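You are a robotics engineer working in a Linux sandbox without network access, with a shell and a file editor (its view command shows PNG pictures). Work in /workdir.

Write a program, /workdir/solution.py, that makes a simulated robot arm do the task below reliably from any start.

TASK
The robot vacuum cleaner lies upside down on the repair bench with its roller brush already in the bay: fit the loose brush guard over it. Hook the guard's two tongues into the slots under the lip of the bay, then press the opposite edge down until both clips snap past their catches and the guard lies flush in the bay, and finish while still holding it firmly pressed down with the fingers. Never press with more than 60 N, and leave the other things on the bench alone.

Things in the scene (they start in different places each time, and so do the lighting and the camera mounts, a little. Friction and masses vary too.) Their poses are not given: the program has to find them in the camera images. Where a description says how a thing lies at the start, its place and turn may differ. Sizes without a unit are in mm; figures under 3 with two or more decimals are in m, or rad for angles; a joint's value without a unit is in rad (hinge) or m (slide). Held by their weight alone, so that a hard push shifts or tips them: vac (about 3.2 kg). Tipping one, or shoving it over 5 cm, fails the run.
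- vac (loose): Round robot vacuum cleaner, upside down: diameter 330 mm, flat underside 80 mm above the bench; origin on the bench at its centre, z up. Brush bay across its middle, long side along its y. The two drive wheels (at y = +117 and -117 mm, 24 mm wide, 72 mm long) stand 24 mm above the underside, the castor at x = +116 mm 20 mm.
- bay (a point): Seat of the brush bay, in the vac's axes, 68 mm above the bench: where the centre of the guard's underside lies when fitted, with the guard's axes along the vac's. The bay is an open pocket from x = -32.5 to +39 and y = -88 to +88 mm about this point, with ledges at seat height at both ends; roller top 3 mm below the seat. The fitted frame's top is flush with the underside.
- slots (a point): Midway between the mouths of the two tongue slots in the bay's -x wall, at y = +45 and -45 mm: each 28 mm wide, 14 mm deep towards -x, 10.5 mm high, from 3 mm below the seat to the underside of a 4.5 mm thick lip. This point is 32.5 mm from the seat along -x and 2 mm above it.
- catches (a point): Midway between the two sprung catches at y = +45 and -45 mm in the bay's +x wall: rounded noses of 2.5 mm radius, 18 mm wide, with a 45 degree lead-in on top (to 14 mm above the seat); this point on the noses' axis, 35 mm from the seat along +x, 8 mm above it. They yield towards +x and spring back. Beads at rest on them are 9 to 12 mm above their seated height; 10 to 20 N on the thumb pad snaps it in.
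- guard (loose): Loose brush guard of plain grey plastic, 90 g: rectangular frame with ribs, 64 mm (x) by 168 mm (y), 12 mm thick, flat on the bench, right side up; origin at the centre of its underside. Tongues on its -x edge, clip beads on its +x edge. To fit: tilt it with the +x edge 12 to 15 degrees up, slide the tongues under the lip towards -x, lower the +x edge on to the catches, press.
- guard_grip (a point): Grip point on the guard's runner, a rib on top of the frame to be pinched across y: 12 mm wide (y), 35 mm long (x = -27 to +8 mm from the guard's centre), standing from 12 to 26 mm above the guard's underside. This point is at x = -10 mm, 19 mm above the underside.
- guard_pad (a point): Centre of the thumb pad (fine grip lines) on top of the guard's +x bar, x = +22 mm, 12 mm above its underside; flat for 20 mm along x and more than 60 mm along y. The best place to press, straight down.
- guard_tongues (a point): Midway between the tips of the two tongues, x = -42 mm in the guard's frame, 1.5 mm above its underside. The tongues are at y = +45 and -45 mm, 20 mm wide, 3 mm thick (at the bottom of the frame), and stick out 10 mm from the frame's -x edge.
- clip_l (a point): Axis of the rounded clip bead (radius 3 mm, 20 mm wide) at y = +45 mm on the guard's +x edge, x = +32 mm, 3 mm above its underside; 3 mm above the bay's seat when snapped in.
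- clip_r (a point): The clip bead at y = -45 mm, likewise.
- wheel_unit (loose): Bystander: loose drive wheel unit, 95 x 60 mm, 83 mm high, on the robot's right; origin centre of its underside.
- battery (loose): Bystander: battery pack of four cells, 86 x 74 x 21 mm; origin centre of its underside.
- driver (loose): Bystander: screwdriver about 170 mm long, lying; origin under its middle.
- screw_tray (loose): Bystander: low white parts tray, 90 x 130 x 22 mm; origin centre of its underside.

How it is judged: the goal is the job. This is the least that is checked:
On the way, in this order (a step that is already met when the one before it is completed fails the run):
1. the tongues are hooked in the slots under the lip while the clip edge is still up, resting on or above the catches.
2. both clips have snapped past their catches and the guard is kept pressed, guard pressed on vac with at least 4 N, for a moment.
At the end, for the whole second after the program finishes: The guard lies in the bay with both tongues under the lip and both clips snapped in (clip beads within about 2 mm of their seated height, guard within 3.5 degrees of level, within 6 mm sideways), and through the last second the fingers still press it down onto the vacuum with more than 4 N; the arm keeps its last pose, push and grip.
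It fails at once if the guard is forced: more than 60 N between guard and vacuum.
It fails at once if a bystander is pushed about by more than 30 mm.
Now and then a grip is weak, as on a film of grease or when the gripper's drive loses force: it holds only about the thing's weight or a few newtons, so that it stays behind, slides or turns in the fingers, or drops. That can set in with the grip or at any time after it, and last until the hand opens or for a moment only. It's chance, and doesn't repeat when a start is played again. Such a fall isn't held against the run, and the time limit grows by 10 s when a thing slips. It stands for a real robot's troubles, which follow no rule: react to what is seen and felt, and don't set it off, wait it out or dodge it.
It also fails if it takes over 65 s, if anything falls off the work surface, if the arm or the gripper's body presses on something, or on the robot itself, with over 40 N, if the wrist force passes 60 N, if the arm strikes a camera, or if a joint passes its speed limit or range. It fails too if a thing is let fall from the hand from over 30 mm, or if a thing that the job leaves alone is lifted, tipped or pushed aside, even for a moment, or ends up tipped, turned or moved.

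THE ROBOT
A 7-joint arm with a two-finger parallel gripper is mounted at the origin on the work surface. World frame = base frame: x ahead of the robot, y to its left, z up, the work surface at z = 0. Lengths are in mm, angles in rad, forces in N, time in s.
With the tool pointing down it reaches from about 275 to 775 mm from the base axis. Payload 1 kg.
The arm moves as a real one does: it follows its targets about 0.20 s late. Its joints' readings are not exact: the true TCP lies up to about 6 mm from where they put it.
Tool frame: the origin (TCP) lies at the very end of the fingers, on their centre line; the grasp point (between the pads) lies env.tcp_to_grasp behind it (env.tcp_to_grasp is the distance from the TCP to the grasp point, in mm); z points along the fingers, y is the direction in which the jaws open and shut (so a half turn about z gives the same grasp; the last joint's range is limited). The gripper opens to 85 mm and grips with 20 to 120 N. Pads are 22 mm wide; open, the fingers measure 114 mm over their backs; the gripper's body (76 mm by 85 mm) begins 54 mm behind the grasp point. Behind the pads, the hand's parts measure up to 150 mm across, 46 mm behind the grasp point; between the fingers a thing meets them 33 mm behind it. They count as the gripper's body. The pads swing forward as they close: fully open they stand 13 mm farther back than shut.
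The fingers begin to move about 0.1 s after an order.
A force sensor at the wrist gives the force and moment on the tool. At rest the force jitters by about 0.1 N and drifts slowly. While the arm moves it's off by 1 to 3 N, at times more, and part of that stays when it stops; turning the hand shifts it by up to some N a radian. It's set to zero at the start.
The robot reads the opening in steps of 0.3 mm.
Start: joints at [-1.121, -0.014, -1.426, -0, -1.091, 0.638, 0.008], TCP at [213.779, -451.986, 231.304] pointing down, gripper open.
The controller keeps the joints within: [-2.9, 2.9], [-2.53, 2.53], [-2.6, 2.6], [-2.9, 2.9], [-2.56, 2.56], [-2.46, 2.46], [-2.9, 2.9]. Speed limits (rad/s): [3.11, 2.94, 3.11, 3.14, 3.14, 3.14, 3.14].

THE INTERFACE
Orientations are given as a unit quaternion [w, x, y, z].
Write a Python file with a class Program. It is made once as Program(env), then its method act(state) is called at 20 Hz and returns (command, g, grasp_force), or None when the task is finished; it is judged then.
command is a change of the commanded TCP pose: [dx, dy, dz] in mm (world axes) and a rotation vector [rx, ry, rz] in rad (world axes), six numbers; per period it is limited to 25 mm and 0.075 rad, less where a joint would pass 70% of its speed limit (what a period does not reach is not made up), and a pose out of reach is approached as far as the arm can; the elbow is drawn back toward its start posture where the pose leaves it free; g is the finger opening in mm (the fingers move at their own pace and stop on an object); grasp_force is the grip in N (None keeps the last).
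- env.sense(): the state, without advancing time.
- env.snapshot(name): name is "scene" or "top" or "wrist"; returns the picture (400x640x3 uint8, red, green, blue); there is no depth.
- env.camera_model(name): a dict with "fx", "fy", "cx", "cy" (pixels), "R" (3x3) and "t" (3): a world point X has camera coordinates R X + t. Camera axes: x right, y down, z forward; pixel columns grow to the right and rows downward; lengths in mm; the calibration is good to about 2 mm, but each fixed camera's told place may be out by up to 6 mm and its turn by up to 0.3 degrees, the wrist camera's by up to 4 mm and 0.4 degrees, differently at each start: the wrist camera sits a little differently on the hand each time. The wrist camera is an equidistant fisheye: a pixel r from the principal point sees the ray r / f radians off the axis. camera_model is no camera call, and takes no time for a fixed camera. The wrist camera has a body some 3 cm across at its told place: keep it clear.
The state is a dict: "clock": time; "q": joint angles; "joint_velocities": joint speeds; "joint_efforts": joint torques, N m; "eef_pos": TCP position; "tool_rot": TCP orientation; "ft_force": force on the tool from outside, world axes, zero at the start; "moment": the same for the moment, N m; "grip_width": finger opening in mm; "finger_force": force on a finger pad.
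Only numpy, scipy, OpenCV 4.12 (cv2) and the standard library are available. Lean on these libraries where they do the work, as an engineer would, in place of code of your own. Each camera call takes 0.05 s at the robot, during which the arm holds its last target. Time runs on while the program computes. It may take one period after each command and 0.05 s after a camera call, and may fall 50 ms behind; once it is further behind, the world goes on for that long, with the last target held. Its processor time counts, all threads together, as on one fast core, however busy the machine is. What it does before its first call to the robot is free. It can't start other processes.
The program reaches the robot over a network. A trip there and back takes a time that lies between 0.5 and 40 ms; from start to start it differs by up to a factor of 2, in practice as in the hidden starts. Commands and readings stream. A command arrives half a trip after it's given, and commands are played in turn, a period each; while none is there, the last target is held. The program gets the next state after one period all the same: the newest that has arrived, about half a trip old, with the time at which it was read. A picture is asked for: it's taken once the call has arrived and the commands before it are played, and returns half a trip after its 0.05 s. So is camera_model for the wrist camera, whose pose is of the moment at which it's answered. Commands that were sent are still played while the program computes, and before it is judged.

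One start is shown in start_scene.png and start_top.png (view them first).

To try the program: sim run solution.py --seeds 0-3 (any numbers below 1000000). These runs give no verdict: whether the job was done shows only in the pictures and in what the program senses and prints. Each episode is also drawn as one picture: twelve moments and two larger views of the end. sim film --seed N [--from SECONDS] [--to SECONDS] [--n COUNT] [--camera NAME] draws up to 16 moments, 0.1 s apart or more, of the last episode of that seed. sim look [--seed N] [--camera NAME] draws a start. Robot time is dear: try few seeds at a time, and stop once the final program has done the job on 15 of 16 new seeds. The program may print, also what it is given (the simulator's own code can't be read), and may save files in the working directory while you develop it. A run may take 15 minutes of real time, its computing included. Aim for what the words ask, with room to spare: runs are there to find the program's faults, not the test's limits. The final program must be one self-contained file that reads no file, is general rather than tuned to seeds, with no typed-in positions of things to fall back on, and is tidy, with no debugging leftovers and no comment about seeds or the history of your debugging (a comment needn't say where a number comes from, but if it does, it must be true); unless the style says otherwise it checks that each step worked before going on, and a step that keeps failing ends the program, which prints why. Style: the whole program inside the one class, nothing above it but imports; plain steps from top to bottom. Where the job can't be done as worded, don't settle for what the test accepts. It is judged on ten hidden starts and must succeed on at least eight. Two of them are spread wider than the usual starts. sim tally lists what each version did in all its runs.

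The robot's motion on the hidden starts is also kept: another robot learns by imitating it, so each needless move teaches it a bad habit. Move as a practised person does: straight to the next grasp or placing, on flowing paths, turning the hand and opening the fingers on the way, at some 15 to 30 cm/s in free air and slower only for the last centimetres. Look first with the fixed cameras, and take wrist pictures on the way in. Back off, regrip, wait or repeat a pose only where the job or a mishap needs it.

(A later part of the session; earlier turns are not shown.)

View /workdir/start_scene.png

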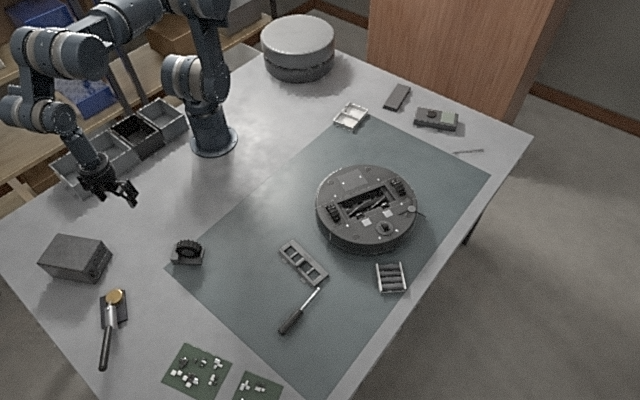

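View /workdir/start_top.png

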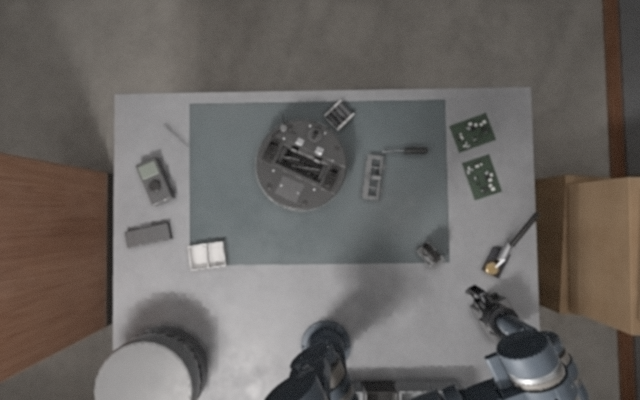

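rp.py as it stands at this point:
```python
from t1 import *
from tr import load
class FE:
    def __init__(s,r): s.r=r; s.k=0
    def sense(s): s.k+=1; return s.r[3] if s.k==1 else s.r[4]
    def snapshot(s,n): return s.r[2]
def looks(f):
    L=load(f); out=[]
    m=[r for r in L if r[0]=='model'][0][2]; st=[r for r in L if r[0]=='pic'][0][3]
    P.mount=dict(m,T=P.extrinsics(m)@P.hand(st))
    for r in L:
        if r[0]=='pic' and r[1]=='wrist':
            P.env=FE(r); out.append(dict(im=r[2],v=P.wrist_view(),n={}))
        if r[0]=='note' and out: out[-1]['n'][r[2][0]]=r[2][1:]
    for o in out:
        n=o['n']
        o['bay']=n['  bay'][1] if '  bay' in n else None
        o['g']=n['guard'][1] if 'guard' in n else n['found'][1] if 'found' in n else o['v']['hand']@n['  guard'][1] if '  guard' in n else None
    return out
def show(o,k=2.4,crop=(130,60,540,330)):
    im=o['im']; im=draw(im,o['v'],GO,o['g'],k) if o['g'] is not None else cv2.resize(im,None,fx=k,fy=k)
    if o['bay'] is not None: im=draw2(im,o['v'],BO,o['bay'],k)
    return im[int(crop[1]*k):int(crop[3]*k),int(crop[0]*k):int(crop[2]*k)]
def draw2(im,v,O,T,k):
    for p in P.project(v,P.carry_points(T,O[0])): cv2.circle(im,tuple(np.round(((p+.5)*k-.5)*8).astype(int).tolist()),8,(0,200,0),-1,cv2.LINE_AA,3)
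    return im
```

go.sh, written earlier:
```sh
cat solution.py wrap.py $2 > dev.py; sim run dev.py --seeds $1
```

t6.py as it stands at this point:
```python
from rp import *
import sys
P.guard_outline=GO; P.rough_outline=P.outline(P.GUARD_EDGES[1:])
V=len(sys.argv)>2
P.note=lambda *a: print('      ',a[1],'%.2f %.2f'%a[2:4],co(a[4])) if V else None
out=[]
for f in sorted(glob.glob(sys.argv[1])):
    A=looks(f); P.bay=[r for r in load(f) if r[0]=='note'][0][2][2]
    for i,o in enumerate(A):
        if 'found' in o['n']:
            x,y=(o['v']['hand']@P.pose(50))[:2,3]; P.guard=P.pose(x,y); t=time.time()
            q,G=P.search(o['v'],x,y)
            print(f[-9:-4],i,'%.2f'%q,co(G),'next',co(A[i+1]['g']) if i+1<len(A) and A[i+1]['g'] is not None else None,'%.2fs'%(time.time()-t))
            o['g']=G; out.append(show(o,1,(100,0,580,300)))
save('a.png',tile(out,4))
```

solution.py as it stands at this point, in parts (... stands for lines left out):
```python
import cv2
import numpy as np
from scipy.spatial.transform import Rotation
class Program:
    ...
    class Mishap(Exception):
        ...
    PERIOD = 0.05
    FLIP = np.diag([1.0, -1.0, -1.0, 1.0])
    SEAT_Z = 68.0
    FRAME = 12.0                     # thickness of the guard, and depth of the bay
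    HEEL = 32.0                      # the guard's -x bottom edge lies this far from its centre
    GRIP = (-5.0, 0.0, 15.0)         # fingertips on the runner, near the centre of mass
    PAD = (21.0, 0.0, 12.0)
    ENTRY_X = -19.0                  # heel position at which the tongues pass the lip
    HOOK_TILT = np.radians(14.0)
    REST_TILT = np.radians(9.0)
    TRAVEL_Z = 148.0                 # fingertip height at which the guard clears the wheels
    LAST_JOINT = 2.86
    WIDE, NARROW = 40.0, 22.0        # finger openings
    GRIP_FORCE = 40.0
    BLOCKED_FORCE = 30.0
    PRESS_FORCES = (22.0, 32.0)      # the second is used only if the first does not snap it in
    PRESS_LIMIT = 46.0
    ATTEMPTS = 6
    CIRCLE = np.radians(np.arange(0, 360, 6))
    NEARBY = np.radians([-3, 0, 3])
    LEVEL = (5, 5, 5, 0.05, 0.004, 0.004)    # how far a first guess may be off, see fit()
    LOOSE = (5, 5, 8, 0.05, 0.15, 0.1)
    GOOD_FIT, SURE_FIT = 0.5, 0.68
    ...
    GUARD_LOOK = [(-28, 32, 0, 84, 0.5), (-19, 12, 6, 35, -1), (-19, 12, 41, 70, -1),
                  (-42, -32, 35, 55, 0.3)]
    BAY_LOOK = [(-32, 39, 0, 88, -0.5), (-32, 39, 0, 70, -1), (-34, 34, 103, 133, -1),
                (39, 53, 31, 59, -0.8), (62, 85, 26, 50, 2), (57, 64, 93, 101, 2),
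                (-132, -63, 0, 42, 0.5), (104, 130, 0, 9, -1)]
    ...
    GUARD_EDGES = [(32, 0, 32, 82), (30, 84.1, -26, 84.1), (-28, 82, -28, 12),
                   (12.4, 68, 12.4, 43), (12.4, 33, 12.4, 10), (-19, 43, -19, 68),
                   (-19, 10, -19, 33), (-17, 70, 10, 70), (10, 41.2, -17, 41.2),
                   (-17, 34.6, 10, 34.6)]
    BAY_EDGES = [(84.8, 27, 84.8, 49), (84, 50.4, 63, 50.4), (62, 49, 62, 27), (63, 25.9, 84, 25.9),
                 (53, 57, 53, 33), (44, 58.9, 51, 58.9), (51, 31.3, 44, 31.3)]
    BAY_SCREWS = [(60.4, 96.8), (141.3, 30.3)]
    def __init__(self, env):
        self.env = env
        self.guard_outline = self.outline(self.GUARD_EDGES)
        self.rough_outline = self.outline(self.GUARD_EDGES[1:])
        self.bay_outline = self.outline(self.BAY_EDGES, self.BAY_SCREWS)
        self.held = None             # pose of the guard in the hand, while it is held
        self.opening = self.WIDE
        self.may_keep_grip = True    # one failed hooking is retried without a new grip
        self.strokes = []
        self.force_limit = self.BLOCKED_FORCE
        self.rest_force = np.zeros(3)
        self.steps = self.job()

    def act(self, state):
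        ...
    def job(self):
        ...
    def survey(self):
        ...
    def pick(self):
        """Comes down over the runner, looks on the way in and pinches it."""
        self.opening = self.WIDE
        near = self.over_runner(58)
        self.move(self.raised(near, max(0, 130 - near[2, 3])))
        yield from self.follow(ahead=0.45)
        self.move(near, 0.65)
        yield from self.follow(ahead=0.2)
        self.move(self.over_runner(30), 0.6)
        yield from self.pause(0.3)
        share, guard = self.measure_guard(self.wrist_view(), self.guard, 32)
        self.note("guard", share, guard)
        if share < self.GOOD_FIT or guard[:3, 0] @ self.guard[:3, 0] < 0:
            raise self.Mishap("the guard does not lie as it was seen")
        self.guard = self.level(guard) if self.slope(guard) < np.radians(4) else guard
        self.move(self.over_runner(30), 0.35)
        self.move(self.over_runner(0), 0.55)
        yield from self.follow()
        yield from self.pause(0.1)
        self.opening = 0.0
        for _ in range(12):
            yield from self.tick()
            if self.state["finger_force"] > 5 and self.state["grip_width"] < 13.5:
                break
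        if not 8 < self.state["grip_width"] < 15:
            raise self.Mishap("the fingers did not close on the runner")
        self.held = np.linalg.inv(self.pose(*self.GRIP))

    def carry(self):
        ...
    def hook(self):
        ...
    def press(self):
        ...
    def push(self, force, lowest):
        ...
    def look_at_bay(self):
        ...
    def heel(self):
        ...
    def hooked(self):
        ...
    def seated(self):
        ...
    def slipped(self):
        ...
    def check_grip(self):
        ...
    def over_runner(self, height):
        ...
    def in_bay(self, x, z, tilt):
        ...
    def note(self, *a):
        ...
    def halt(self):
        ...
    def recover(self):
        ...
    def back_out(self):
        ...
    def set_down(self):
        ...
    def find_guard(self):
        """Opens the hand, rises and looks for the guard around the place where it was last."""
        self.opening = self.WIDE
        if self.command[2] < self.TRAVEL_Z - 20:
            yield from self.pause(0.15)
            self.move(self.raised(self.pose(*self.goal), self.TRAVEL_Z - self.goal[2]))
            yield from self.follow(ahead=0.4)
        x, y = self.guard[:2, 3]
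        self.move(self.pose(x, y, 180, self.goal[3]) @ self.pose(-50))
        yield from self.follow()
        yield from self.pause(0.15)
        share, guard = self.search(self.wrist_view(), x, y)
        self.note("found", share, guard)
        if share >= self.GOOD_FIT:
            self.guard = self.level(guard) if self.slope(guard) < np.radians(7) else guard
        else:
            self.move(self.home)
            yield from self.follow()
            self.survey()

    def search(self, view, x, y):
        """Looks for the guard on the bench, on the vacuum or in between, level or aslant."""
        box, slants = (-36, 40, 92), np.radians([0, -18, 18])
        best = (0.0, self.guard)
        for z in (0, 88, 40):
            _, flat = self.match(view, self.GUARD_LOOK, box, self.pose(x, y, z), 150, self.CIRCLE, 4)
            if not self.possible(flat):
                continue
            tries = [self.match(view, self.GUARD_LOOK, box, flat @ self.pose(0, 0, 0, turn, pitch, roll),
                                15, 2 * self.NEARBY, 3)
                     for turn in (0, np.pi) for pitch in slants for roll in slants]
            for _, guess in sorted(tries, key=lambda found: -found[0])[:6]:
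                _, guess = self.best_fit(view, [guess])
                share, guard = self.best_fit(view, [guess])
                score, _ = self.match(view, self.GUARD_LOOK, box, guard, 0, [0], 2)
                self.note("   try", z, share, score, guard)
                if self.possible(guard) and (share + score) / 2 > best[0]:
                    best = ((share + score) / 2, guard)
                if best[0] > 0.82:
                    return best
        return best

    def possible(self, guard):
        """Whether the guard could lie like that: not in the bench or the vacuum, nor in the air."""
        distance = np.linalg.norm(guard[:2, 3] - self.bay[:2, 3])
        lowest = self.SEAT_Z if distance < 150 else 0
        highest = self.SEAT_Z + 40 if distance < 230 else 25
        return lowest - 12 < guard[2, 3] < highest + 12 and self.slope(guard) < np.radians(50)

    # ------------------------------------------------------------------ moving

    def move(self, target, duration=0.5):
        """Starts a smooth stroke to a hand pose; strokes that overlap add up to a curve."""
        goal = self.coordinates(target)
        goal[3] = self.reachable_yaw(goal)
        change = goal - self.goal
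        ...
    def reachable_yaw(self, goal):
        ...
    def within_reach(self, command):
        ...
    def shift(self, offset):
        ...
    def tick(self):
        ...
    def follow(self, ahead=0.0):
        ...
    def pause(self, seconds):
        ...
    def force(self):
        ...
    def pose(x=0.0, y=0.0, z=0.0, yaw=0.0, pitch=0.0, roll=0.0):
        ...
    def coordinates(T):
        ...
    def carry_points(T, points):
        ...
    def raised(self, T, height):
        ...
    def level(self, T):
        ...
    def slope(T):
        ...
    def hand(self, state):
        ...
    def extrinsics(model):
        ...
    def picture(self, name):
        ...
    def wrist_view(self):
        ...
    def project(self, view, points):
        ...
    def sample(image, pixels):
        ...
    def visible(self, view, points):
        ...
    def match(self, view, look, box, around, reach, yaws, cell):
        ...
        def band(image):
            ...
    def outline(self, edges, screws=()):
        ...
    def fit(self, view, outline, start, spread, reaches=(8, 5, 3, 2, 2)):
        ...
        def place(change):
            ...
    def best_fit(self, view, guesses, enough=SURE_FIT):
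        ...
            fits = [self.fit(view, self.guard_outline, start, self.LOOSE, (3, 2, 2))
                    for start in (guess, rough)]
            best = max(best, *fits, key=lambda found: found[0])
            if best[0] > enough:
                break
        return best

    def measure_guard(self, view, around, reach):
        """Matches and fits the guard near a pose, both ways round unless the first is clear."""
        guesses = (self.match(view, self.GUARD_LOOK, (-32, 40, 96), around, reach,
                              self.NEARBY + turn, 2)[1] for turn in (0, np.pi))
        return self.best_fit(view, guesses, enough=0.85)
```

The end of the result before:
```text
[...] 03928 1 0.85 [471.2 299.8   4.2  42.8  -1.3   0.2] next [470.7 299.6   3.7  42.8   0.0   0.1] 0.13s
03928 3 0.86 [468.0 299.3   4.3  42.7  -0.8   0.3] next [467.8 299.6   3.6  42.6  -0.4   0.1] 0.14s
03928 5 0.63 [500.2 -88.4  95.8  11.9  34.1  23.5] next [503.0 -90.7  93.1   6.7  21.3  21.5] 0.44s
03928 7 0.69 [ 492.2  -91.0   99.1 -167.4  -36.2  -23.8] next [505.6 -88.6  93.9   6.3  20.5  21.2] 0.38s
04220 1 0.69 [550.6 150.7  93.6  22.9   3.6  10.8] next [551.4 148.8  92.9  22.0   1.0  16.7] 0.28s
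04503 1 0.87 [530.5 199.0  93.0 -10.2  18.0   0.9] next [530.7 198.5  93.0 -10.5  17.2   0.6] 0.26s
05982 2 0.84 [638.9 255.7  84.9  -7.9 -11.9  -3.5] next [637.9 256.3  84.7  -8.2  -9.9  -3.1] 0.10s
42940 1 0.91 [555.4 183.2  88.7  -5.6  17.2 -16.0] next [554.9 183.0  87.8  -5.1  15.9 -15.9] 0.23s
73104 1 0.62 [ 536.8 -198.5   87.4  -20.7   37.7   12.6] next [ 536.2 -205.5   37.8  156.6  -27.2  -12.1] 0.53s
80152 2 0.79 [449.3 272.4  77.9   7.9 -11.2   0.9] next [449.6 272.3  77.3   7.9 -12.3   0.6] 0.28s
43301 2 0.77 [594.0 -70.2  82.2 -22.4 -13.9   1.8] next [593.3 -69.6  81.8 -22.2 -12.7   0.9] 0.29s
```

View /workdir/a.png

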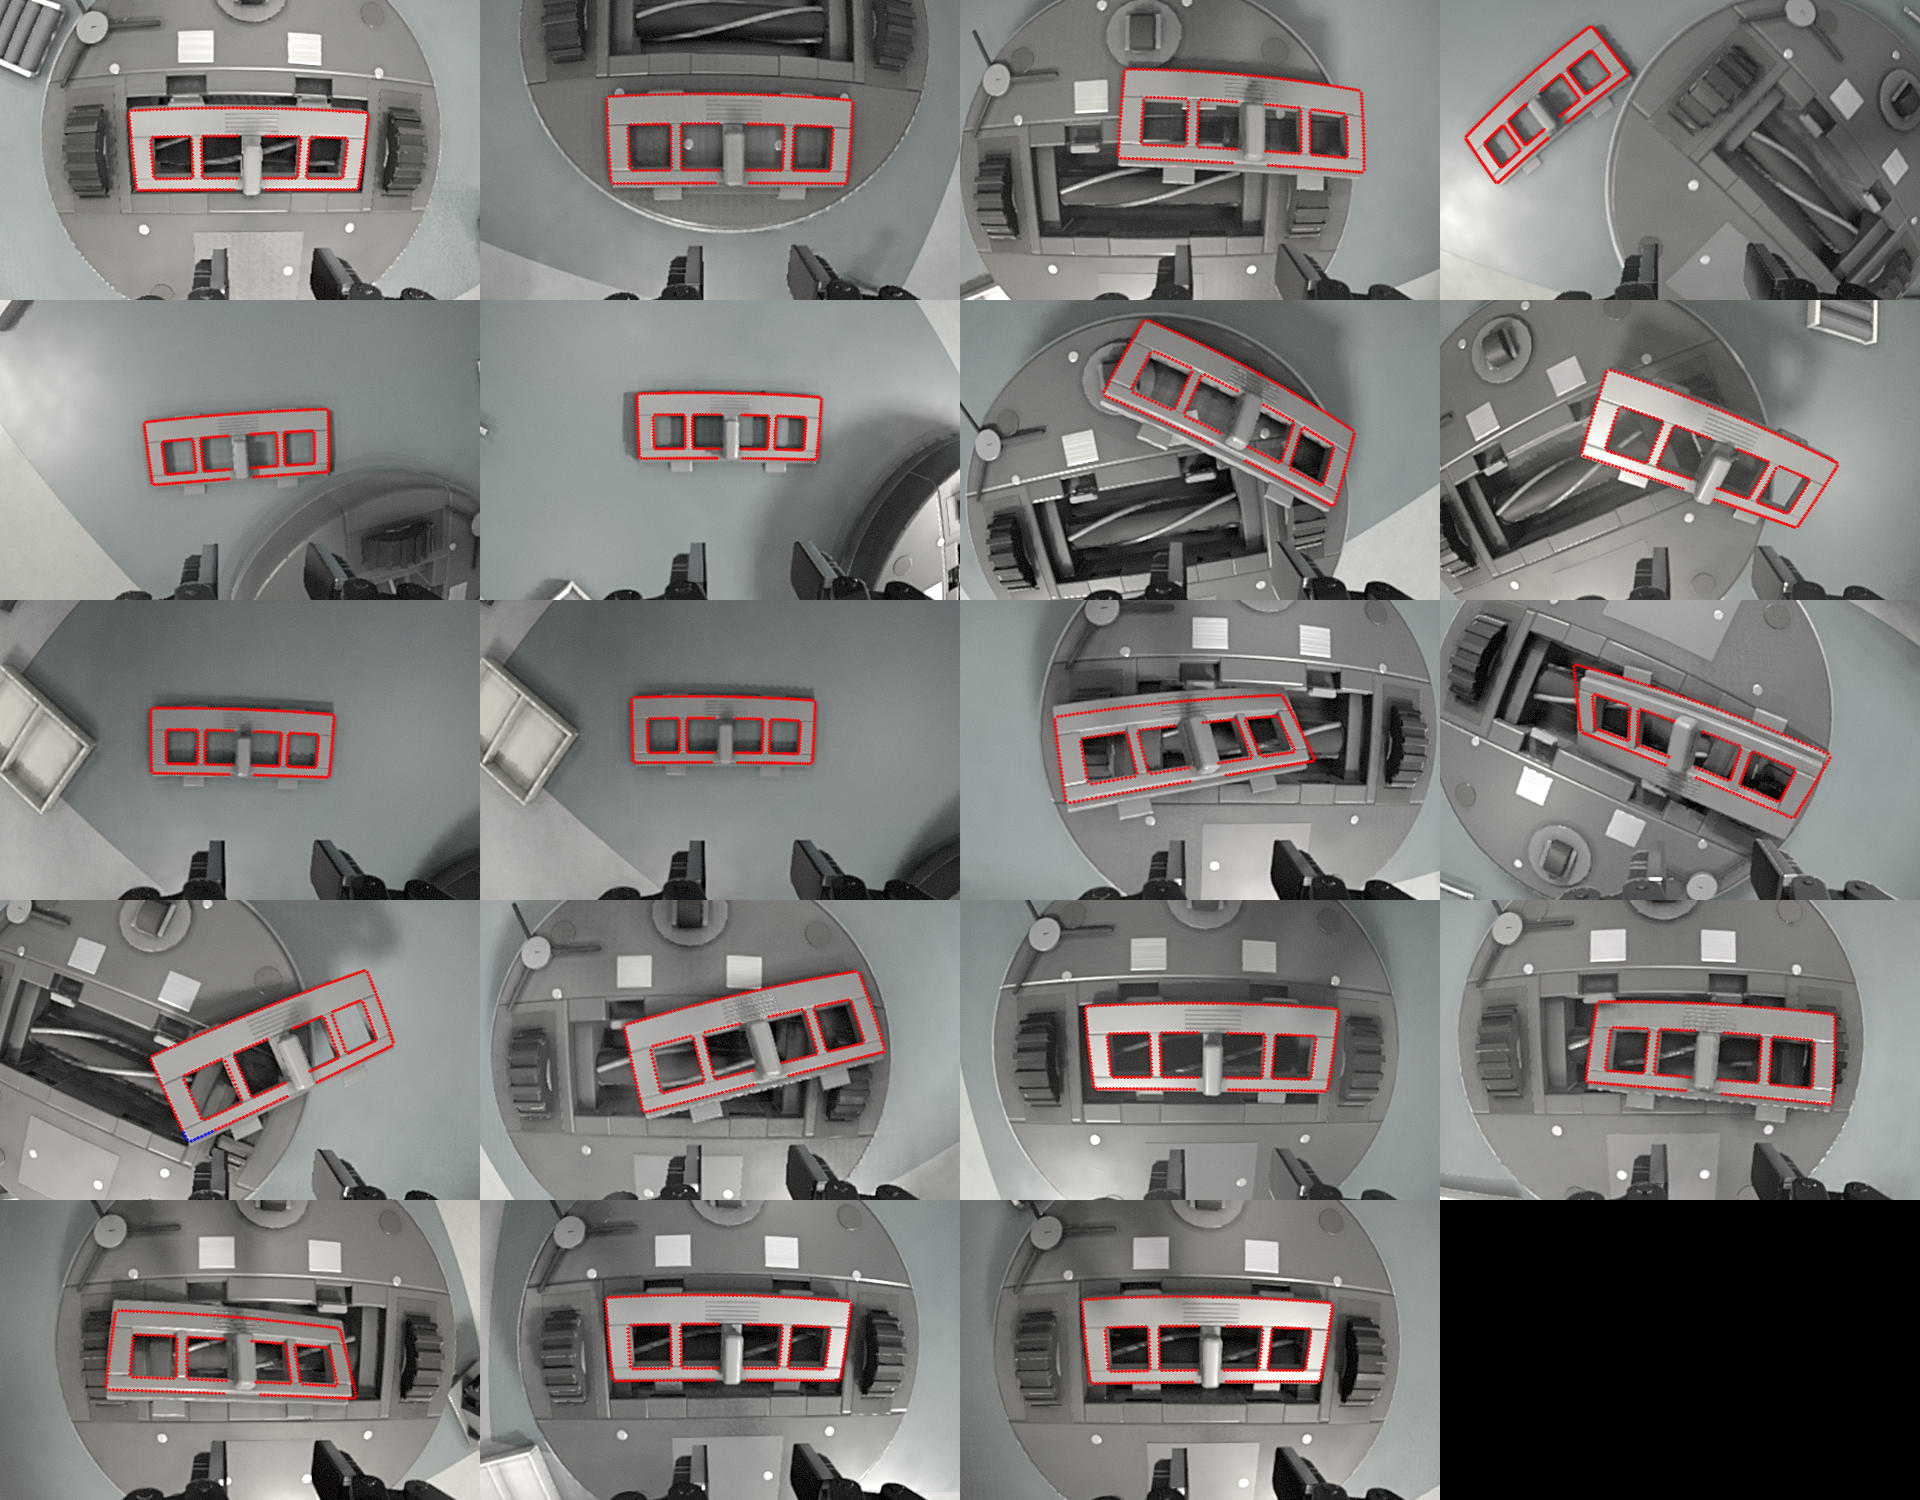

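```bash
cd /workdir; python3 t6.py 'data/run_182873104*' v; python3 t6.py 'data/run_182603928*' v;  python3 t6.py 'data/run_182604220*' v
```

```text
       0 0.27 0.42 [ 565.0  -85.6   23.0 -116.4  -26.3   -5.5]
       0 0.21 0.49 [ 569.8  -54.4  -15.4 -123.5   42.9   -6.8]
       0 0.27 0.33 [569.7 -78.5  10.4  63.9  27.1  -3.2]
       0 0.21 0.48 [572.3 -55.7   0.7  54.5 -30.1  19.7]
       0 0.25 0.42 [ 579.4  -82.8   28.5 -124.6   12.8   34.3]
       0 0.25 0.36 [578.3 -67.5 -21.8  46.3  20.6 -25.5]
       88 0.48 0.75 [ 536.8 -198.5   87.4  -20.7   37.7   12.6]
       88 0.54 0.58 [ 531.5 -196.2   93.8  157.3  -22.0  -13.6]
       88 0.64 0.53 [ 530.1 -195.6   94.9  157.6  -26.9  -13.7]
       88 0.49 0.72 [ 544.1 -201.6   90.4  144.0   19.1  -18.0]
       88 0.56 0.62 [ 541.9 -202.4   95.6  -29.0   -0.2   12.8]
       88 0.48 0.70 [ 546.0 -202.2   85.5  -31.4  -11.6   12.4]
73104 1 0.62 [ 536.8 -198.5   87.4  -20.7   37.7   12.6] next [ 536.2 -205.5   37.8  156.6  -27.2  -12.1] 0.60s
       0 0.99 0.71 [471.2 299.8   4.2  42.8  -1.3   0.2]
03928 1 0.85 [471.2 299.8   4.2  42.8  -1.3   0.2] next [470.7 299.6   3.7  42.8   0.0   0.1] 0.14s
       0 1.00 0.73 [468.0 299.3   4.3  42.7  -0.8   0.3]
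03928 3 0.86 [468.0 299.3   4.3  42.7  -0.8   0.3] next [467.8 299.6   3.6  42.6  -0.4   0.1] 0.14s
       88 0.52 0.75 [500.2 -88.4  95.8  11.9  34.1  23.5]
       88 0.49 0.65 [505.0 -89.2  99.4  -2.2   0.8  22.3]
       88 0.59 0.68 [ 494.8  -88.6   97.9 -161.8  -42.5  -28.8]
       88 0.50 0.68 [510.8 -89.7  99.2  -9.3 -17.3  22.3]
       88 0.58 0.69 [ 494.7  -89.1   98.4 -162.8  -42.1  -27.5]
       88 0.48 0.53 [509.0 -88.3  95.6 161.6  36.4 -26.1]
03928 5 0.63 [500.2 -88.4  95.8  11.9  34.1  23.5] next [503.0 -90.7  93.1   6.7  21.3  21.5] 0.47s
       88 0.60 0.65 [496.4 -90.2  97.2   6.4  21.6  22.0]
       88 0.60 0.78 [ 492.2  -91.1   99.2 -167.4  -36.2  -23.9]
       88 0.51 0.71 [ 496.1  -90.2   97.4 -172.6  -24.5  -22.3]
       88 0.60 0.65 [496.4 -90.2  97.2   6.4  21.6  22.0]
       88 0.60 0.65 [496.4 -90.2  97.2   6.4  21.6  22.0]
       88 0.60 0.78 [ 492.2  -91.0   99.1 -167.4  -36.2  -23.8]
03928 7 0.69 [ 492.2  -91.0   99.1 -167.4  -36.2  -23.8] next [505.6 -88.6  93.9   6.3  20.5  21.2] 0.39s
       88 0.73 0.66 [550.6 150.7  93.6  22.9   3.6  10.8]
       88 0.72 0.66 [550.6 150.7  93.6  22.9   3.6  10.8]
       88 0.45 0.61 [ 544.1  147.9   93.5 -157.0   -4.0  -10.1]
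       88 0.45 0.61 [ 544.1  147.9   93.5 -157.1   -4.0  -10.1]
       88 0.72 0.66 [550.6 150.7  93.6  22.8   3.6  10.8]
       88 0.54 0.58 [544.2 154.1  83.6  23.8  12.8  21.7]
04220 1 0.69 [550.6 150.7  93.6  22.9   3.6  10.8] next [551.4 148.8  92.9  22.0   1.0  16.7] 0.42s
```

```bash
cd /workdir; python3 - <<'E'
s=open('solution.py').read()
def rep(a,b):
    global s
    assert s.count(a)==1,(a,s.count(a)); s=s.replace(a,b)
rep('''                self.note("   try", z, share, score, guard)
                if self.possible(guard) and (share + score) / 2 > best[0]:
                    best = ((share + score) / 2, guard)
                if best[0] > 0.82:
''','''                turned = 1 - guard[:3, 0] @ self.guard[:3, 0]
                merit = (share + score) / 2 - 0.2 * self.slope(guard) ** 2 - 0.04 * turned
                if self.possible(guard) and merit > best[0]:
                    best = (merit, guard)
                if best[0] > 0.8:
''')
rep('''"""Looks for the guard on the bench, on the vacuum or in between, level or aslant."""''','''"""Looks for the guard on the bench, on the vacuum or in between, level or aslant.

        Of two that fit equally well, the flatter and less turned pose is preferred.
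        """''')
rep('''        share, guard = self.search(self.wrist_view(), x, y)
        self.note("found", share, guard)
        if share >= self.GOOD_FIT:''','''        merit, guard = self.search(self.wrist_view(), x, y)
        self.note("found", merit, guard)
        if merit >= self.GOOD_FIT:''')
rep("if share < self.GOOD_FIT or guard[:3, 0] @ self.guard[:3, 0] < 0:","if share < 0.6 or not self.possible(guard) or guard[:3, 0] @ self.guard[:3, 0] < 0:")
rep("self.move(self.over_runner(0), 0.55)","self.move(self.over_runner(0), 0.55 if share > self.SURE_FIT else 1.6)")
a=s.index("    def measure_guard")
s=s[:a]+'''    def measure_guard(self, view, around):
        """Matches and fits the guard near a pose; in doubt also tipped and the other way round."""
        variants = [self.pose(), self.pose(pitch=0.25), self.pose(pitch=-0.25), self.pose(yaw=np.pi)]
        guesses = (self.match(view, self.GUARD_LOOK, (-32, 40, 96), around @ variant, 32,
                              self.NEARBY, 2)[1] for variant in variants)
        return self.best_fit(view, guesses, enough=0.8)
'''
rep("self.measure_guard(self.wrist_view(), self.guard, 32)","self.measure_guard(self.wrist_view(), self.guard)")
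open('solution.py','w').write(s)
E
sed -i "s/P.guard=P.pose(x,y)/P.guard=P.pose(x,y,0,P.coordinates(o['v']['hand'])[3]+(np.pi if f[-9:-4]=='03928' and i==7 else 0))/" t6.py; python3 t6.py 'data/run_182*' | cut -c1-150;  cp drop.py d1.py; echo "DISTS=[90]" >> d1.py; sh go.sh 21 d1.py | grep -v -e '  bay' -e drawn -e '  guard' -e printed; cp drop.py d1.py; echo "DISTS=[205,220,235,120]" >> d1.py; sh go.sh 24-27 d1.py | grep -v -e '  bay' -e drawn -e '  guard' -e printed
```

```text
03928 1 0.85 [471.2 299.8   4.2  42.8  -1.3   0.2] next [470.7 299.6   3.7  42.8   0.0   0.1] 0.09s
03928 3 0.86 [468.0 299.3   4.3  42.7  -0.8   0.3] next [467.8 299.6   3.6  42.6  -0.4   0.1] 0.08s
03928 5 0.54 [510.8 -89.7  99.2  -9.3 -17.3  22.3] next [503.0 -90.7  93.1   6.7  21.3  21.5] 0.28s
03928 7 0.57 [496.4 -90.2  97.2   6.4  21.6  22.0] next [505.6 -88.6  93.9   6.3  20.5  21.2] 0.28s
04220 1 0.68 [550.6 150.7  93.6  22.9   3.6  10.8] next [551.4 148.8  92.9  22.0   1.0  16.7] 0.27s
04503 1 0.85 [530.5 199.0  93.0 -10.2  18.0   0.9] next [530.7 198.5  93.0 -10.5  17.2   0.6] 0.25s
05982 2 0.83 [638.9 255.7  84.9  -7.9 -11.9  -3.5] next [637.9 256.3  84.7  -8.2  -9.9  -3.1] 0.10s
42940 1 0.88 [555.4 183.2  88.7  -5.6  17.2 -16.0] next [554.9 183.0  87.8  -5.1  15.9 -15.9] 0.22s
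73104 1 0.58 [ 541.9 -202.4   95.6  -29.0   -0.2   12.8] next [ 536.2 -205.5   37.8  156.6  -27.2  -12.1] 0.50s
80152 2 0.78 [449.3 272.4  77.9   7.9 -11.2   0.9] next [449.6 272.3  77.3   7.9 -12.3   0.6] 0.27s
seed 21: ran (18.17 s, 0.53 s of it while the program computed)
  peaks (forces smoothed over 0.04 s; joint_speed as a share of its limit): {'wrist_N': 28.61, 'joint_speed': 0.49}
    data/run_184006298.pkl
    0.00 vac 0.69 [531.1 -218.4 68.0 -24.0 0.0 0.0]
    0.00 survey 0.84 [602.6 225.3 0.0 -14.0 0.0 0.0]
    3.68 guard 0.90 [600.3 221.6 2.9 -14.2 0.3 -0.1]
    6.78 INJECT 90 [ 546.2 -139.3  153.8]
    Attempt 1: the guard slipped out of the fingers.
    8.10 found 0.57 [546.0 -202.2 85.5 -31.4 -11.6 12.4]
    9.34 guard 0.88 [541.2 -201.2 88.6 -24.1 24.0 12.4]
    16.86   beads [-1.3 -0.3]
    The guard is snapped in and held pressed down.
1 run
seed 24: stopped at 17.46 s: the force at the wrist passed 60 N (17.46 s, 1.59 s of it while the program computed)
  peaks (forces smoothed over 0.04 s; joint_speed as a share of its limit): {'wrist_N': 68.69, 'joint_speed': 0.59}
    data/run_184212157.pkl
    0.00 vac 0.59 [490.1 255.0 68.0 1.0 0.0 0.0]
    0.00 survey 0.82 [539.0 -204.0 0.0 100.0 0.0 0.0]
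    3.24 guard 0.91 [546.4 -210.4 1.0 100.1 0.5 -0.1]
    6.04 INJECT 205 [520.4  53.6 154.7]
    Attempt 1: the guard slipped out of the fingers.
    7.26 found 0.53 [498.3 195.3 91.5 20.0 15.3 1.1]
    8.56 guard 0.24 [495.5 194.7 95.2 -164.1 -24.5 -2.9]
    Attempt 2: the guard does not lie as it was seen.
    9.34 found 0.53 [497.7 193.9 94.0 20.7 17.1 4.5]
    10.47 guard 0.27 [495.1 195.2 100.0 -162.1 -27.9 -5.3]
    Attempt 3: the guard does not lie as it was seen.
    11.26 found 0.49 [497.3 193.1 93.5 18.2 22.8 -4.1]
    14.48 survey 0.67 [520.2 135.5 0.0 20.0 0.0 0.0]
    Attempt 4: the hand is blocked.
seed 25: ran (28.62 s, 1.87 s of it while the program computed)
  peaks (forces smoothed over 0.04 s; joint_speed as a share of its limit): {'wrist_N': 12.65, 'joint_speed': 0.28}
    data/run_184207779.pkl
    0.00 vac 0.66 [569.2 -306.8 68.0 -7.0 0.0 0.0]
    0.00 survey 0.76 [418.0 224.8 0.0 95.0 0.0 0.0]
    3.45 guard 0.98 [424.5 225.3 2.1 94.5 -1.5 -0.2]
    6.80 INJECT 120 [ 541.7 -198.2  153.6]
    Attempt 1: the guard slipped out of the fingers.
    7.92 found 0.28 [623.4 -219.0 87.8 -7.0 14.4 -25.1]
    9.88 survey 0.52 [320.0 58.0 80.0 180.0 0.0 0.0]
    Attempt 2: the guard is not in the top picture.
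    12.20 found 0.37 [727.2 -368.2 88.3 29.1 -1.7 -0.6]
    14.22 survey 0.53 [322.0 -218.0 80.0 180.0 0.0 0.0]
    Attempt 3: the guard is not in the top picture.
    16.54 found 0.36 [720.9 -367.1 90.1 29.9 15.1 0.4]
    18.52 survey 0.53 [320.0 58.0 80.0 180.0 0.0 0.0]
    Attempt 4: the guard is not in the top picture.
    20.83 found 0.36 [726.6 -370.2 95.2 25.4 -6.6 -15.8]
    22.80 survey 0.52 [320.0 54.0 80.0 180.0 0.0 0.0]
    Attempt 5: the guard is not in the top picture.
    25.09 found 0.36 [726.6 -370.4 94.9 25.0 -6.3 -15.8]
    27.07 survey 0.54 [322.0 -220.0 80.0 180.0 0.0 0.0]
    Attempt 6: the guard is not in the top picture.
    Giving up: the guard could not be fitted.
seed 26: ran (17.83 s, 0.57 s of it while the program computed)
  peaks (forces smoothed over 0.04 s; joint_speed as a share of its limit): {'wrist_N': 27.2, 'joint_speed': 0.57}
    data/run_184210044.pkl
    0.00 vac 0.71 [616.8 -123.6 68.0 12.0 0.0 0.0]
    0.00 survey 0.85 [490.6 184.9 0.0 -64.0 0.0 0.0]
    3.36 guard 0.92 [499.7 191.6 0.6 -64.7 1.2 1.6]
    5.66 INJECT 220 [544.9  81.5 154. ]
    Attempt 1: the guard slipped out of the fingers.
    6.92 found 0.78 [527.9 88.6 2.8 -41.9 0.1 0.5]
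    8.78 guard 0.96 [529.9 90.6 0.6 -41.8 -0.1 0.3]
    16.53   beads [-0.6 -0.8]
    The guard is snapped in and held pressed down.
seed 27: ran (16.56 s, 0.23 s of it while the program computed)
  peaks (forces smoothed over 0.04 s; joint_speed as a share of its limit): {'wrist_N': 30.05, 'joint_speed': 0.53}
    data/run_184209693.pkl
    0.00 vac 0.66 [450.5 321.6 68.0 -10.0 0.0 0.0]
    0.00 survey 0.82 [516.0 -80.0 0.0 180.0 0.0 0.0]
    2.74 guard 0.84 [517.0 -71.8 -0.7 179.7 0.6 -0.8]
    5.49 INJECT 235 [496.8  94.3 153. ]
    Attempt 1: the guard slipped out of the fingers.
    6.56 found 0.87 [486.0 125.2 -0.6 -75.5 -0.9 -0.3]
    7.54 guard 0.96 [487.1 125.5 0.3 -75.6 -0.2 0.1]
    15.26   beads [-1.4 -0.9]
    The guard is snapped in and held pressed down.
4 run
```

```bash
cd /workdir; python3 -c "
from rp import *
A=looks('data/run_184212157.pkl'); B=looks('data/run_184207779.pkl')
T=[[r for r in load(f) if r[0]=='pic' and r[1]=='top'][1][2] for f in ('data/run_184212157.pkl','data/run_184207779.pkl')]
save('a.png',tile([show(o,1.5,(0,0,640,400)) for o in (A[1],A[2],B[1],B[2])]+[cv2.resize(t,None,fx=1.5,fy=1.5) for t in T],2))"
```

View /workdir/a.png

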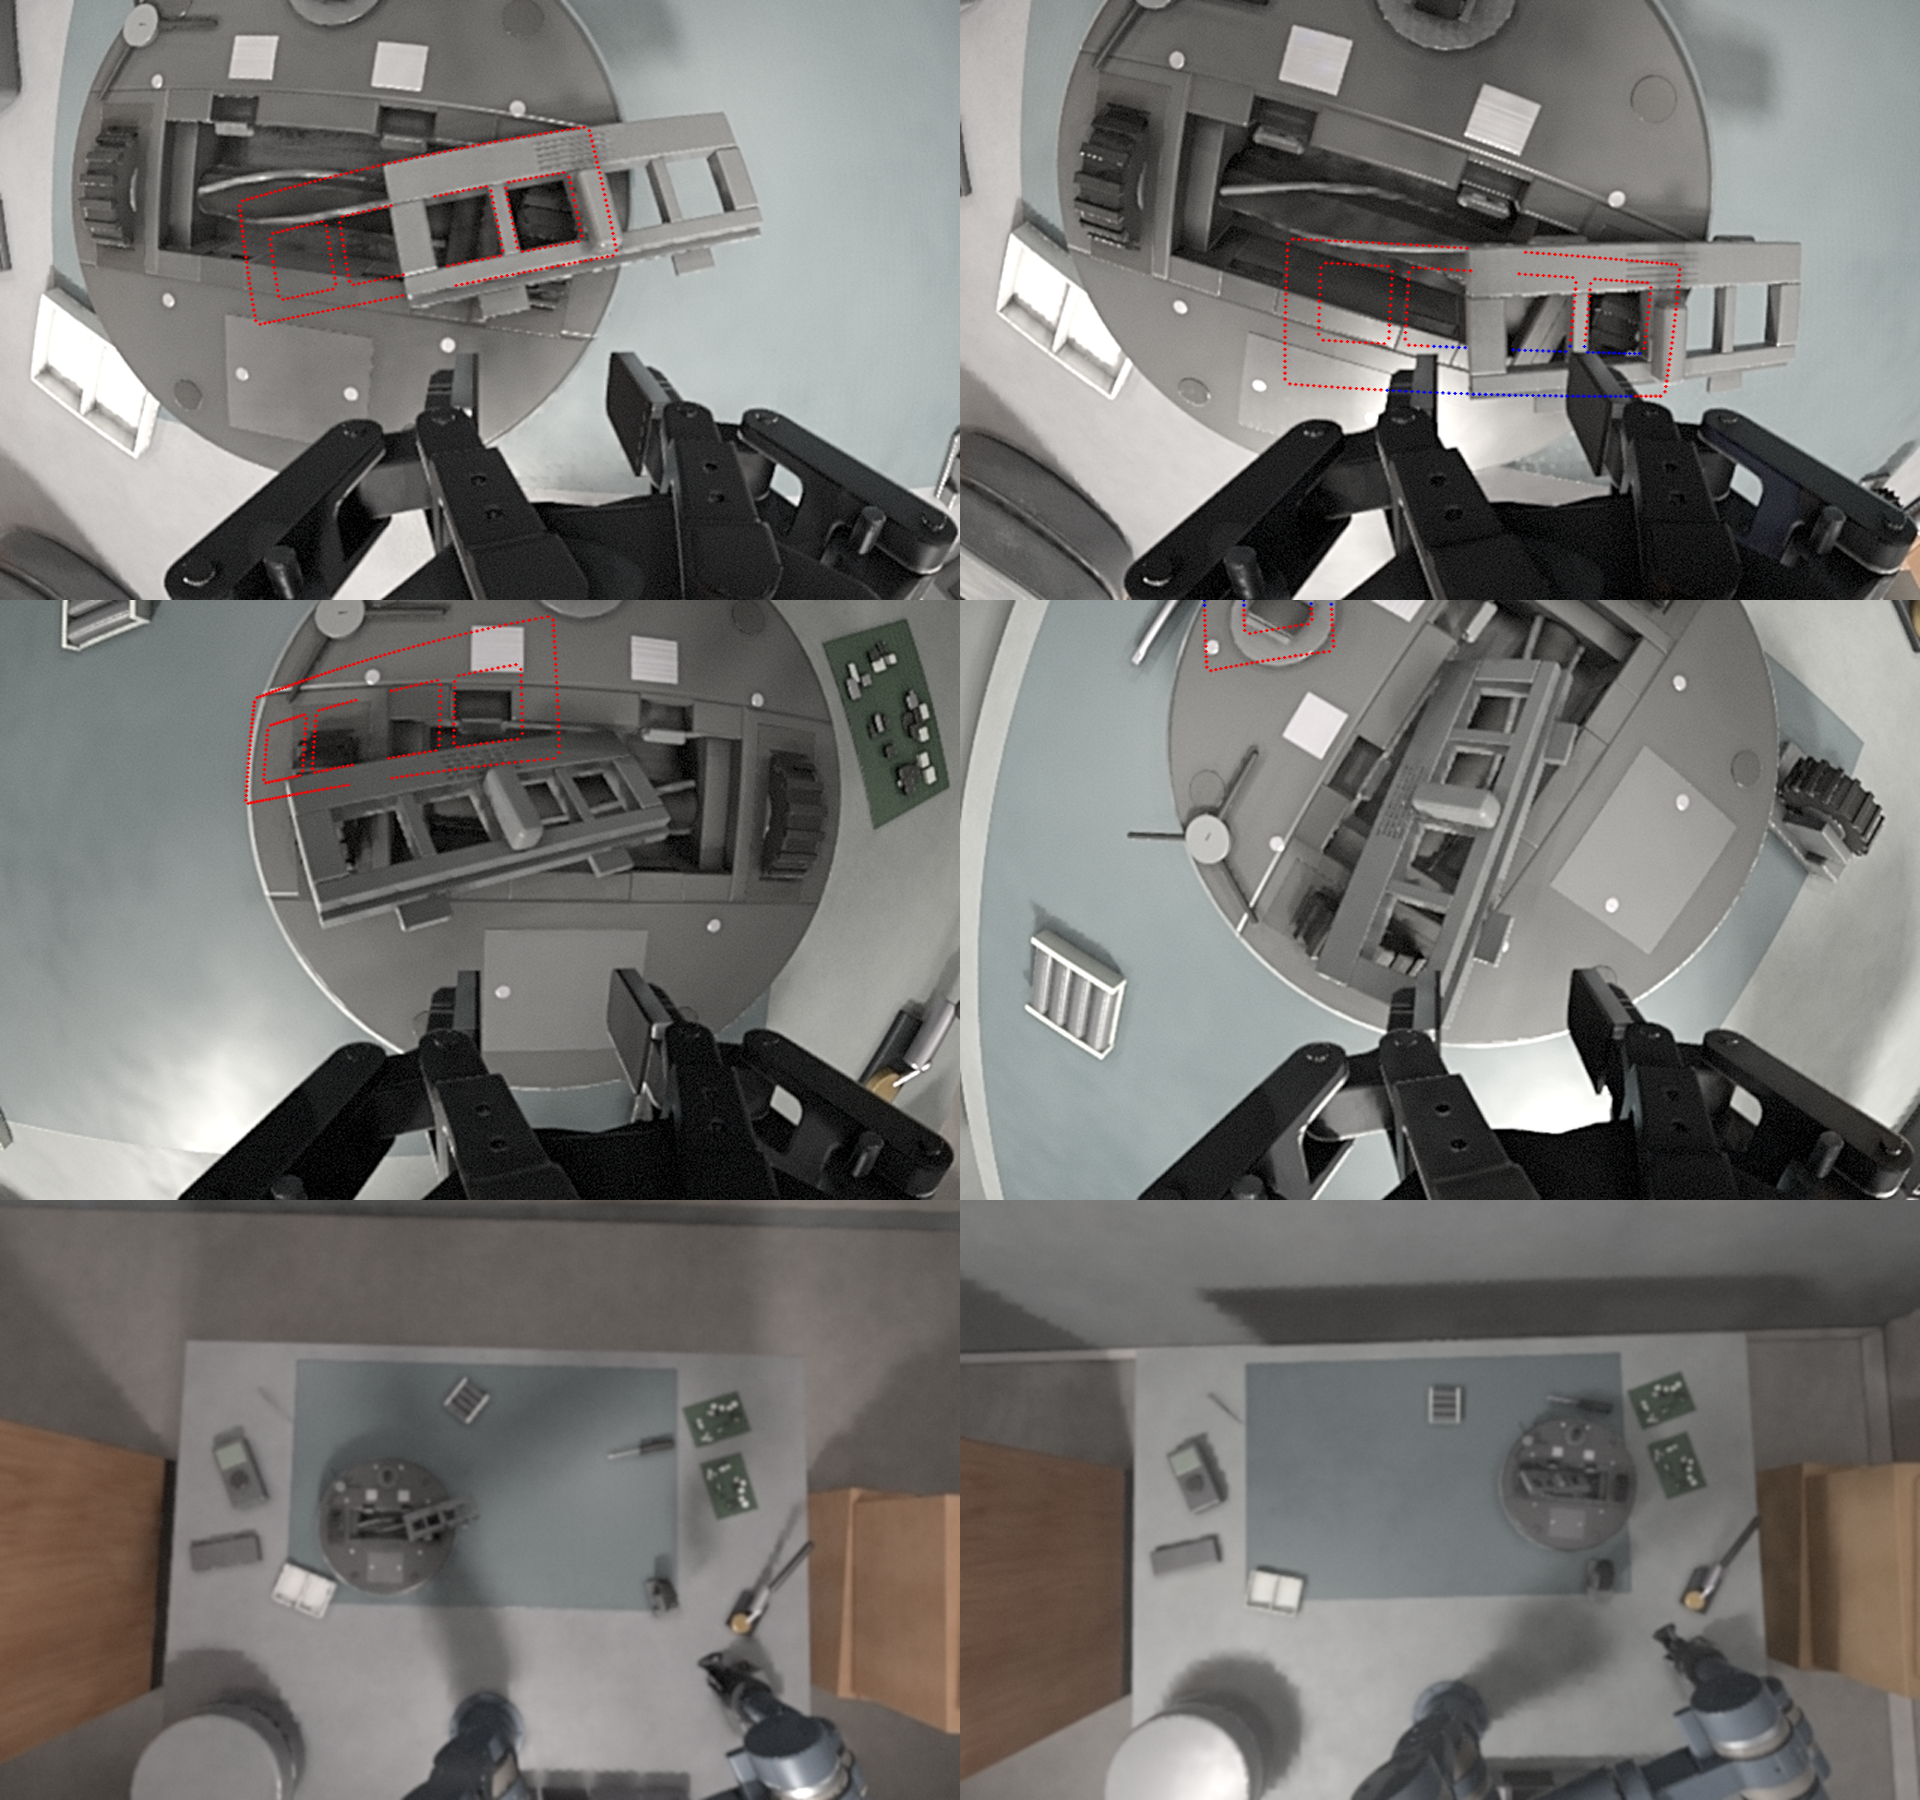

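```bash
cd /workdir; cp solution.py sol_v1.py; python3 - <<'E'
s=open('solution.py').read()
a=s.index("    def search(self"); b=s.index("    # ------------------------------------------------------------------ moving")
s=s[:a]+'''    def search(self, view):
        """Looks for a fallen guard, level or aslant, around the pose in which it was last.

        It is as grey as the vacuum, so only the directions of edges are compared: many poses are
        drawn at random, the best are improved by ever smaller steps, and the winners are fitted.
        """
        gradient = [cv2.Sobel(view["image"], cv2.CV_32F, *axis) for axis in ((1, 0), (0, 1))]
        field = (gradient[0] + 1j * gradient[1]) ** 2
        field = np.dstack([field.real, field.imag]) / (np.abs(field)[..., None] + 0.15)
        points, normals = (part[::4] for part in self.guard_outline)
        ends = np.r_[points, points + np.cross((0, 0, 2), normals)].astype(np.float32)

        def agreement(poses, blurred):
            turns = Rotation.from_euler("ZYX", poses[:, 3:]).as_matrix()
            placed = ends @ turns.transpose(0, 2, 1) + poses[:, None, :3]
            pixels, ahead = np.split(self.project(view, placed), 2, axis=1)
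            along = ((ahead - pixels) @ (1, 1j)) ** 2
            return -np.mean((self.sample(blurred, pixels) @ (1, -1j) * along).real / np.abs(along), 1)

        random = np.random.default_rng(0)
        x, y, _, yaw = self.coordinates(self.guard)[:4]
        poses = random.normal((x, y, 88, yaw, 0, 0), (35, 35, 8, 0.5, 0.25, 0.2), (25000, 6))
        off = np.linalg.norm(poses[:, :2] - self.bay[:2, 3], axis=1) > 175
        poses[off, 2] -= random.choice((88, 50), off.sum())
        for blur, keep, rounds in ((5, 400, 10), (3, 150, 14), (1.5, 50, 20)):
            blurred = cv2.GaussianBlur(field, (0, 0), blur)
            scores = agreement(poses, blurred)
            order = np.argsort(-scores)[:keep]
            poses, scores = poses[order], scores[order]
            for _ in range(rounds):
                tries = poses + random.normal(0, (0.4, 0.4, 0.8, 0.007, 0.025, 0.012), poses.shape) * blur
                gains = agreement(tries, blurred) - scores
                poses[gains > 0], scores = tries[gains > 0], scores + np.maximum(gains, 0)
        guesses = [self.pose(*pose) for pose in poses[np.argsort(-scores)[:6]]]
        return self.best_fit(view, [guess for guess in guesses if self.possible(guess)], enough=0.8)

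    def possible(self, guard):
        """Whether the guard could lie like that: not in the bench or the vacuum, nor in the air."""
        points = self.carry_points(guard, self.guard_outline[0])
        distances = np.linalg.norm(points[:, :2] - self.bay[:2, 3], axis=1)
        heights = points[:, 2] - np.where(distances < 155, self.SEAT_Z, 0)
        return -8 < heights.min() < 60 and self.slope(guard) < np.radians(50)

'''+s[b:]
s=s.replace("self.search(self.wrist_view(), x, y)","self.search(self.wrist_view())")
open('solution.py','w').write(s)
E
cat > t6.py <<'E'
from rp import *
import sys
P.guard_outline=GO; P.rough_outline=P.outline(P.GUARD_EDGES[1:])
out=[]
for f in sorted(glob.glob(sys.argv[1])):
    A=looks(f); P.bay=[r for r in load(f) if r[0]=='note'][0][2][2]; k=0
    for i,o in enumerate(A):
        if 'found' in o['n']:
            if (f[-9:-4],i) in (('03928',7),) or (f[-9:-4] in('07779','12157') and i>1): continue
            x,y=(o['v']['hand']@P.pose(50))[:2,3]; P.guard=P.pose(x,y,0,P.coordinates(o['v']['hand'])[3]); t=time.time()
            q,G=P.search(o['v'])
            ref=A[i+1]['g'] if i+1<len(A) else None
            print(f[-9:-4],i,'%.2f'%q,co(G) if G is not None else None,'next',co(ref) if ref is not None else None,'off',co(ref)[:4]-co(P.guard)[:4],'%.2fs'%(time.time()-t))
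            o['g']=G; out.append(show(o,.8,(100,0,580,300)))
save('a.png',tile(out,5))
E
OMP_NUM_THREADS=1 python3 t6.py 'data/run_1[78][0-9]*'
```

```text
67925 5 0.89 [ 602.1 -135.0   74.4  -23.6  -10.1   -0.4] next [ 601.2 -134.2   74.3  -23.9   -7.4    0.2] off [-11.4   7.3  74.3   0.1] 0.78s
67661 2 0.83 [ 493.4 -199.3   83.1   16.4   -1.5   -0.5] next [ 493.1 -199.0   82.9   16.5   -1.5   -0.8] off [-5.5 -0.4 82.9  0.3] 0.50s
56603 1 0.86 [539.6 138.1  93.4 -16.9  14.6   0.4] next [540.1 137.7  93.4 -17.1  13.4   0.4] off [  2.8 -24.1  93.4  -2.7] 0.51s
56956 1 0.51 [ 483.9 -166.6   68.8  -26.2   -0.4    1.2] next [488.1  76.5   0.3  52.8  -1.8  -0.2] off [-14.9 136.5   0.3  36.5] 0.61s
56956 3 0.96 [475.9  67.4   3.4  56.1  -4.9  -0.7] next [475.7  67.2  -1.1  56.2  -0.3  -0.8] off [-15.2 -11.7  -1.1   4.7] 0.52s
57131 1 0.91 [ 556.8  -65.4    3.6 -131.2   -4.9    0.9] next [ 557.1  -65.6    2.0 -131.1   -1.4    0.0] off [-0.4  3.6  2.0 -0.0] 0.52s
57131 3 0.74 [485.3 146.4  99.8 -52.9  20.3   3.1] next [487.6 144.1  99.5 -52.7  20.1   3.3] off [  6.2 -20.8  99.5 -24.1] 0.61s
57973 1 0.79 [629.1 185.3  98.9 -24.0 -16.9   6.2] next [629.6 185.7  99.9 -24.2 -18.2   6.4] off [-10.4 -12.5  99.9 -21.8] 0.74s
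03928 1 0.99 [471.2 299.8   4.2  42.8  -1.4   0.2] next [470.7 299.6   3.7  42.8   0.0   0.1] off [-12.9  -9.6   3.7  -1.4] 0.53s
03928 3 1.00 [468.0 299.3   4.3  42.7  -1.0   0.3] next [467.8 299.6   3.6  42.6  -0.4   0.1] off [-3.2 -2.0  3.6 -0.2] 0.53s
03928 5 0.74 [505.2 -88.1  95.1   5.8  20.5  21.7] next [503.0 -90.7  93.1   6.7  21.3  21.5] off [-3.5 15.7 93.1 14.5] 0.60s
04220 1 0.73 [550.6 150.7  93.6  22.9   3.6  10.8] next [551.4 148.8  92.9  22.0   1.0  16.7] off [ -9.5 -21.0  92.9  22.5] 0.65s
04503 1 0.90 [530.4 199.0  93.0 -10.2  18.0   0.9] next [530.7 198.5  93.0 -10.5  17.2   0.6] off [ -9.8 -12.8  93.0  14.5] 0.53s
05982 2 0.83 [638.9 255.7  84.9  -7.9 -11.9  -3.5] next [637.9 256.3  84.7  -8.2  -9.9  -3.1] off [-7.6  3.2 84.7  0.7] 0.58s
42940 1 0.94 [555.4 183.2  88.7  -5.6  17.2 -16.0] next [554.9 183.0  87.8  -5.1  15.9 -15.9] off [-12.1 -11.3  87.8  -6.2] 0.67s
73104 1 0.83 [ 541.6 -200.5   88.7  -23.2   24.9   13.2] next [ 536.2 -205.5   37.8  156.6  -27.2  -12.1] off [-13.4  12.8  37.8 180.7] 0.52s
80152 2 0.76 [449.3 272.4  77.9   7.9 -11.2   0.8] next [449.6 272.3  77.3   7.9 -12.3   0.6] off [-1.4  1.6 77.3 -0.1] 0.59s
43301 2 0.72 [594.0 -70.1  82.1 -22.3 -13.8   1.5] next [593.3 -69.6  81.8 -22.2 -12.7   0.9] off [-1.4  3.8 81.8 -0.0] 0.73s
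06298 1 0.83 [ 541.6 -200.5   88.7  -23.2   24.9   13.2] next [ 541.2 -201.2   88.6  -24.1   24.0   12.4] off [-8.4 17.1 88.6 -0.0] 0.52s
07779 1 0.45 [ 577.6 -256.6   88.1    1.5   -2.0   25.7] next [ 727.2 -368.2   88.3   29.1   -1.7   -0.6] off [147.2 -88.1  88.3  36.1] 0.54s
09693 1 0.96 [486.0 125.1  -0.6 -75.5  -1.3  -0.3] next [487.1 125.5   0.3 -75.6  -0.2   0.1] off [ -1.6 -14.8   0.3 -12.3] 0.49s
10044 1 0.93 [527.9  88.5   2.9 -41.9   0.1   0.2] next [529.9  90.6   0.6 -41.8  -0.1   0.3] off [-57.8  98.1   0.6 -42.2] 0.67s
12157 1 0.73 [523.0 125.1  95.6  21.6  21.8   5.4] next [ 495.5  194.7   95.2 -164.1  -24.5   -2.9] off [ -23.9   46.9   95.2 -172.9] 0.58s
```

```bash
cd /workdir; python3 - <<'E'
s=open('solution.py').read()
def rep(a,b):
    global s
    assert s.count(a)==1,(a,s.count(a)); s=s.replace(a,b)
rep("        random = np.random.default_rng(0)\n","        random = self.random\n")
rep("        self.steps = self.job()\n","        self.random = np.random.default_rng(0)\n        self.steps = self.job()\n")
rep("(35, 35, 8, 0.5, 0.25, 0.2), (25000, 6))","(30, 30, 8, 0.45, 0.28, 0.25), (30000, 6))")
rep("((5, 400, 10), (3, 150, 14), (1.5, 50, 20))","((4, 800, 10), (2.5, 250, 14), (1.5, 80, 20))")
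rep("+ 0.15)","+ 0.05)")
open('solution.py','w').write(s)
E
cat > t7.py <<'E'
from rp import *
import sys
P.guard_outline=GO; P.rough_outline=P.outline(P.GUARD_EDGES[1:]); P.random=np.random.default_rng(1)
for n,i in (('07779',1),('12157',1),('03928',5),('73104',1),('04220',1),('57131',3),('43301',2),('80152',2),('57973',1)):
    f=glob.glob('data/run_*%s.pkl'%n)[0]; o=looks(f)[i]; P.bay=[r for r in load(f) if r[0]=='note'][0][2][2]
    x,y=(o['v']['hand']@P.pose(50))[:2,3]; P.guard=P.pose(x,y,0,P.coordinates(o['v']['hand'])[3]); t=time.time()
    R=[P.search(o['v']) for k in range(6)]; b=max(R,key=lambda r:r[0])
    print(n,['%.2f'%r[0] for r in R],co(b[1]),(time.time()-t)/6)
E
OMP_NUM_THREADS=1 python3 t7.py
```

```text
07779 ['0.44', '0.64', '0.65', '0.46', '0.45', '0.44'] [ 576.8 -261.5  100.4   18.4   30.6   29.6] 0.7879220644632975
12157 ['0.73', '0.73', '0.73', '0.73', '0.72', '0.73'] [523.0 125.1  95.6  21.6  21.8   5.4] 0.7757653395334879
03928 ['0.73', '0.74', '0.74', '0.74', '0.73', '0.74'] [505.2 -88.1  95.1   5.8  20.5  21.7] 0.7849564552307129
73104 ['0.82', '0.83', '0.82', '0.82', '0.82', '0.82'] [ 541.6 -200.5   88.7  -23.2   24.9   13.3] 0.7137905756632487
04220 ['0.73', '0.73', '0.74', '0.73', '0.73', '0.73'] [550.6 150.6  93.4  23.0   3.9  10.6] 0.7849770784378052
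57131 ['0.75', '0.77', '0.76', '0.76', '0.76', '0.75'] [485.4 146.3  99.5 -53.0  21.1   3.0] 0.8329683144887289
43301 ['0.71', '0.72', '0.71', '0.71', '0.71', '0.71'] [594.0 -70.1  82.1 -22.3 -13.8   1.5] 0.7888931830724081
80152 ['0.76', '0.76', '0.76', '0.76', '0.76', '0.76'] [449.3 272.4  77.9   7.9 -11.1   0.8] 0.8389241298039755
57973 ['0.78', '0.78', '0.78', '0.78', '0.78', '0.78'] [629.2 185.2  99.1 -24.0 -17.0   6.2] 0.833655595779419
```

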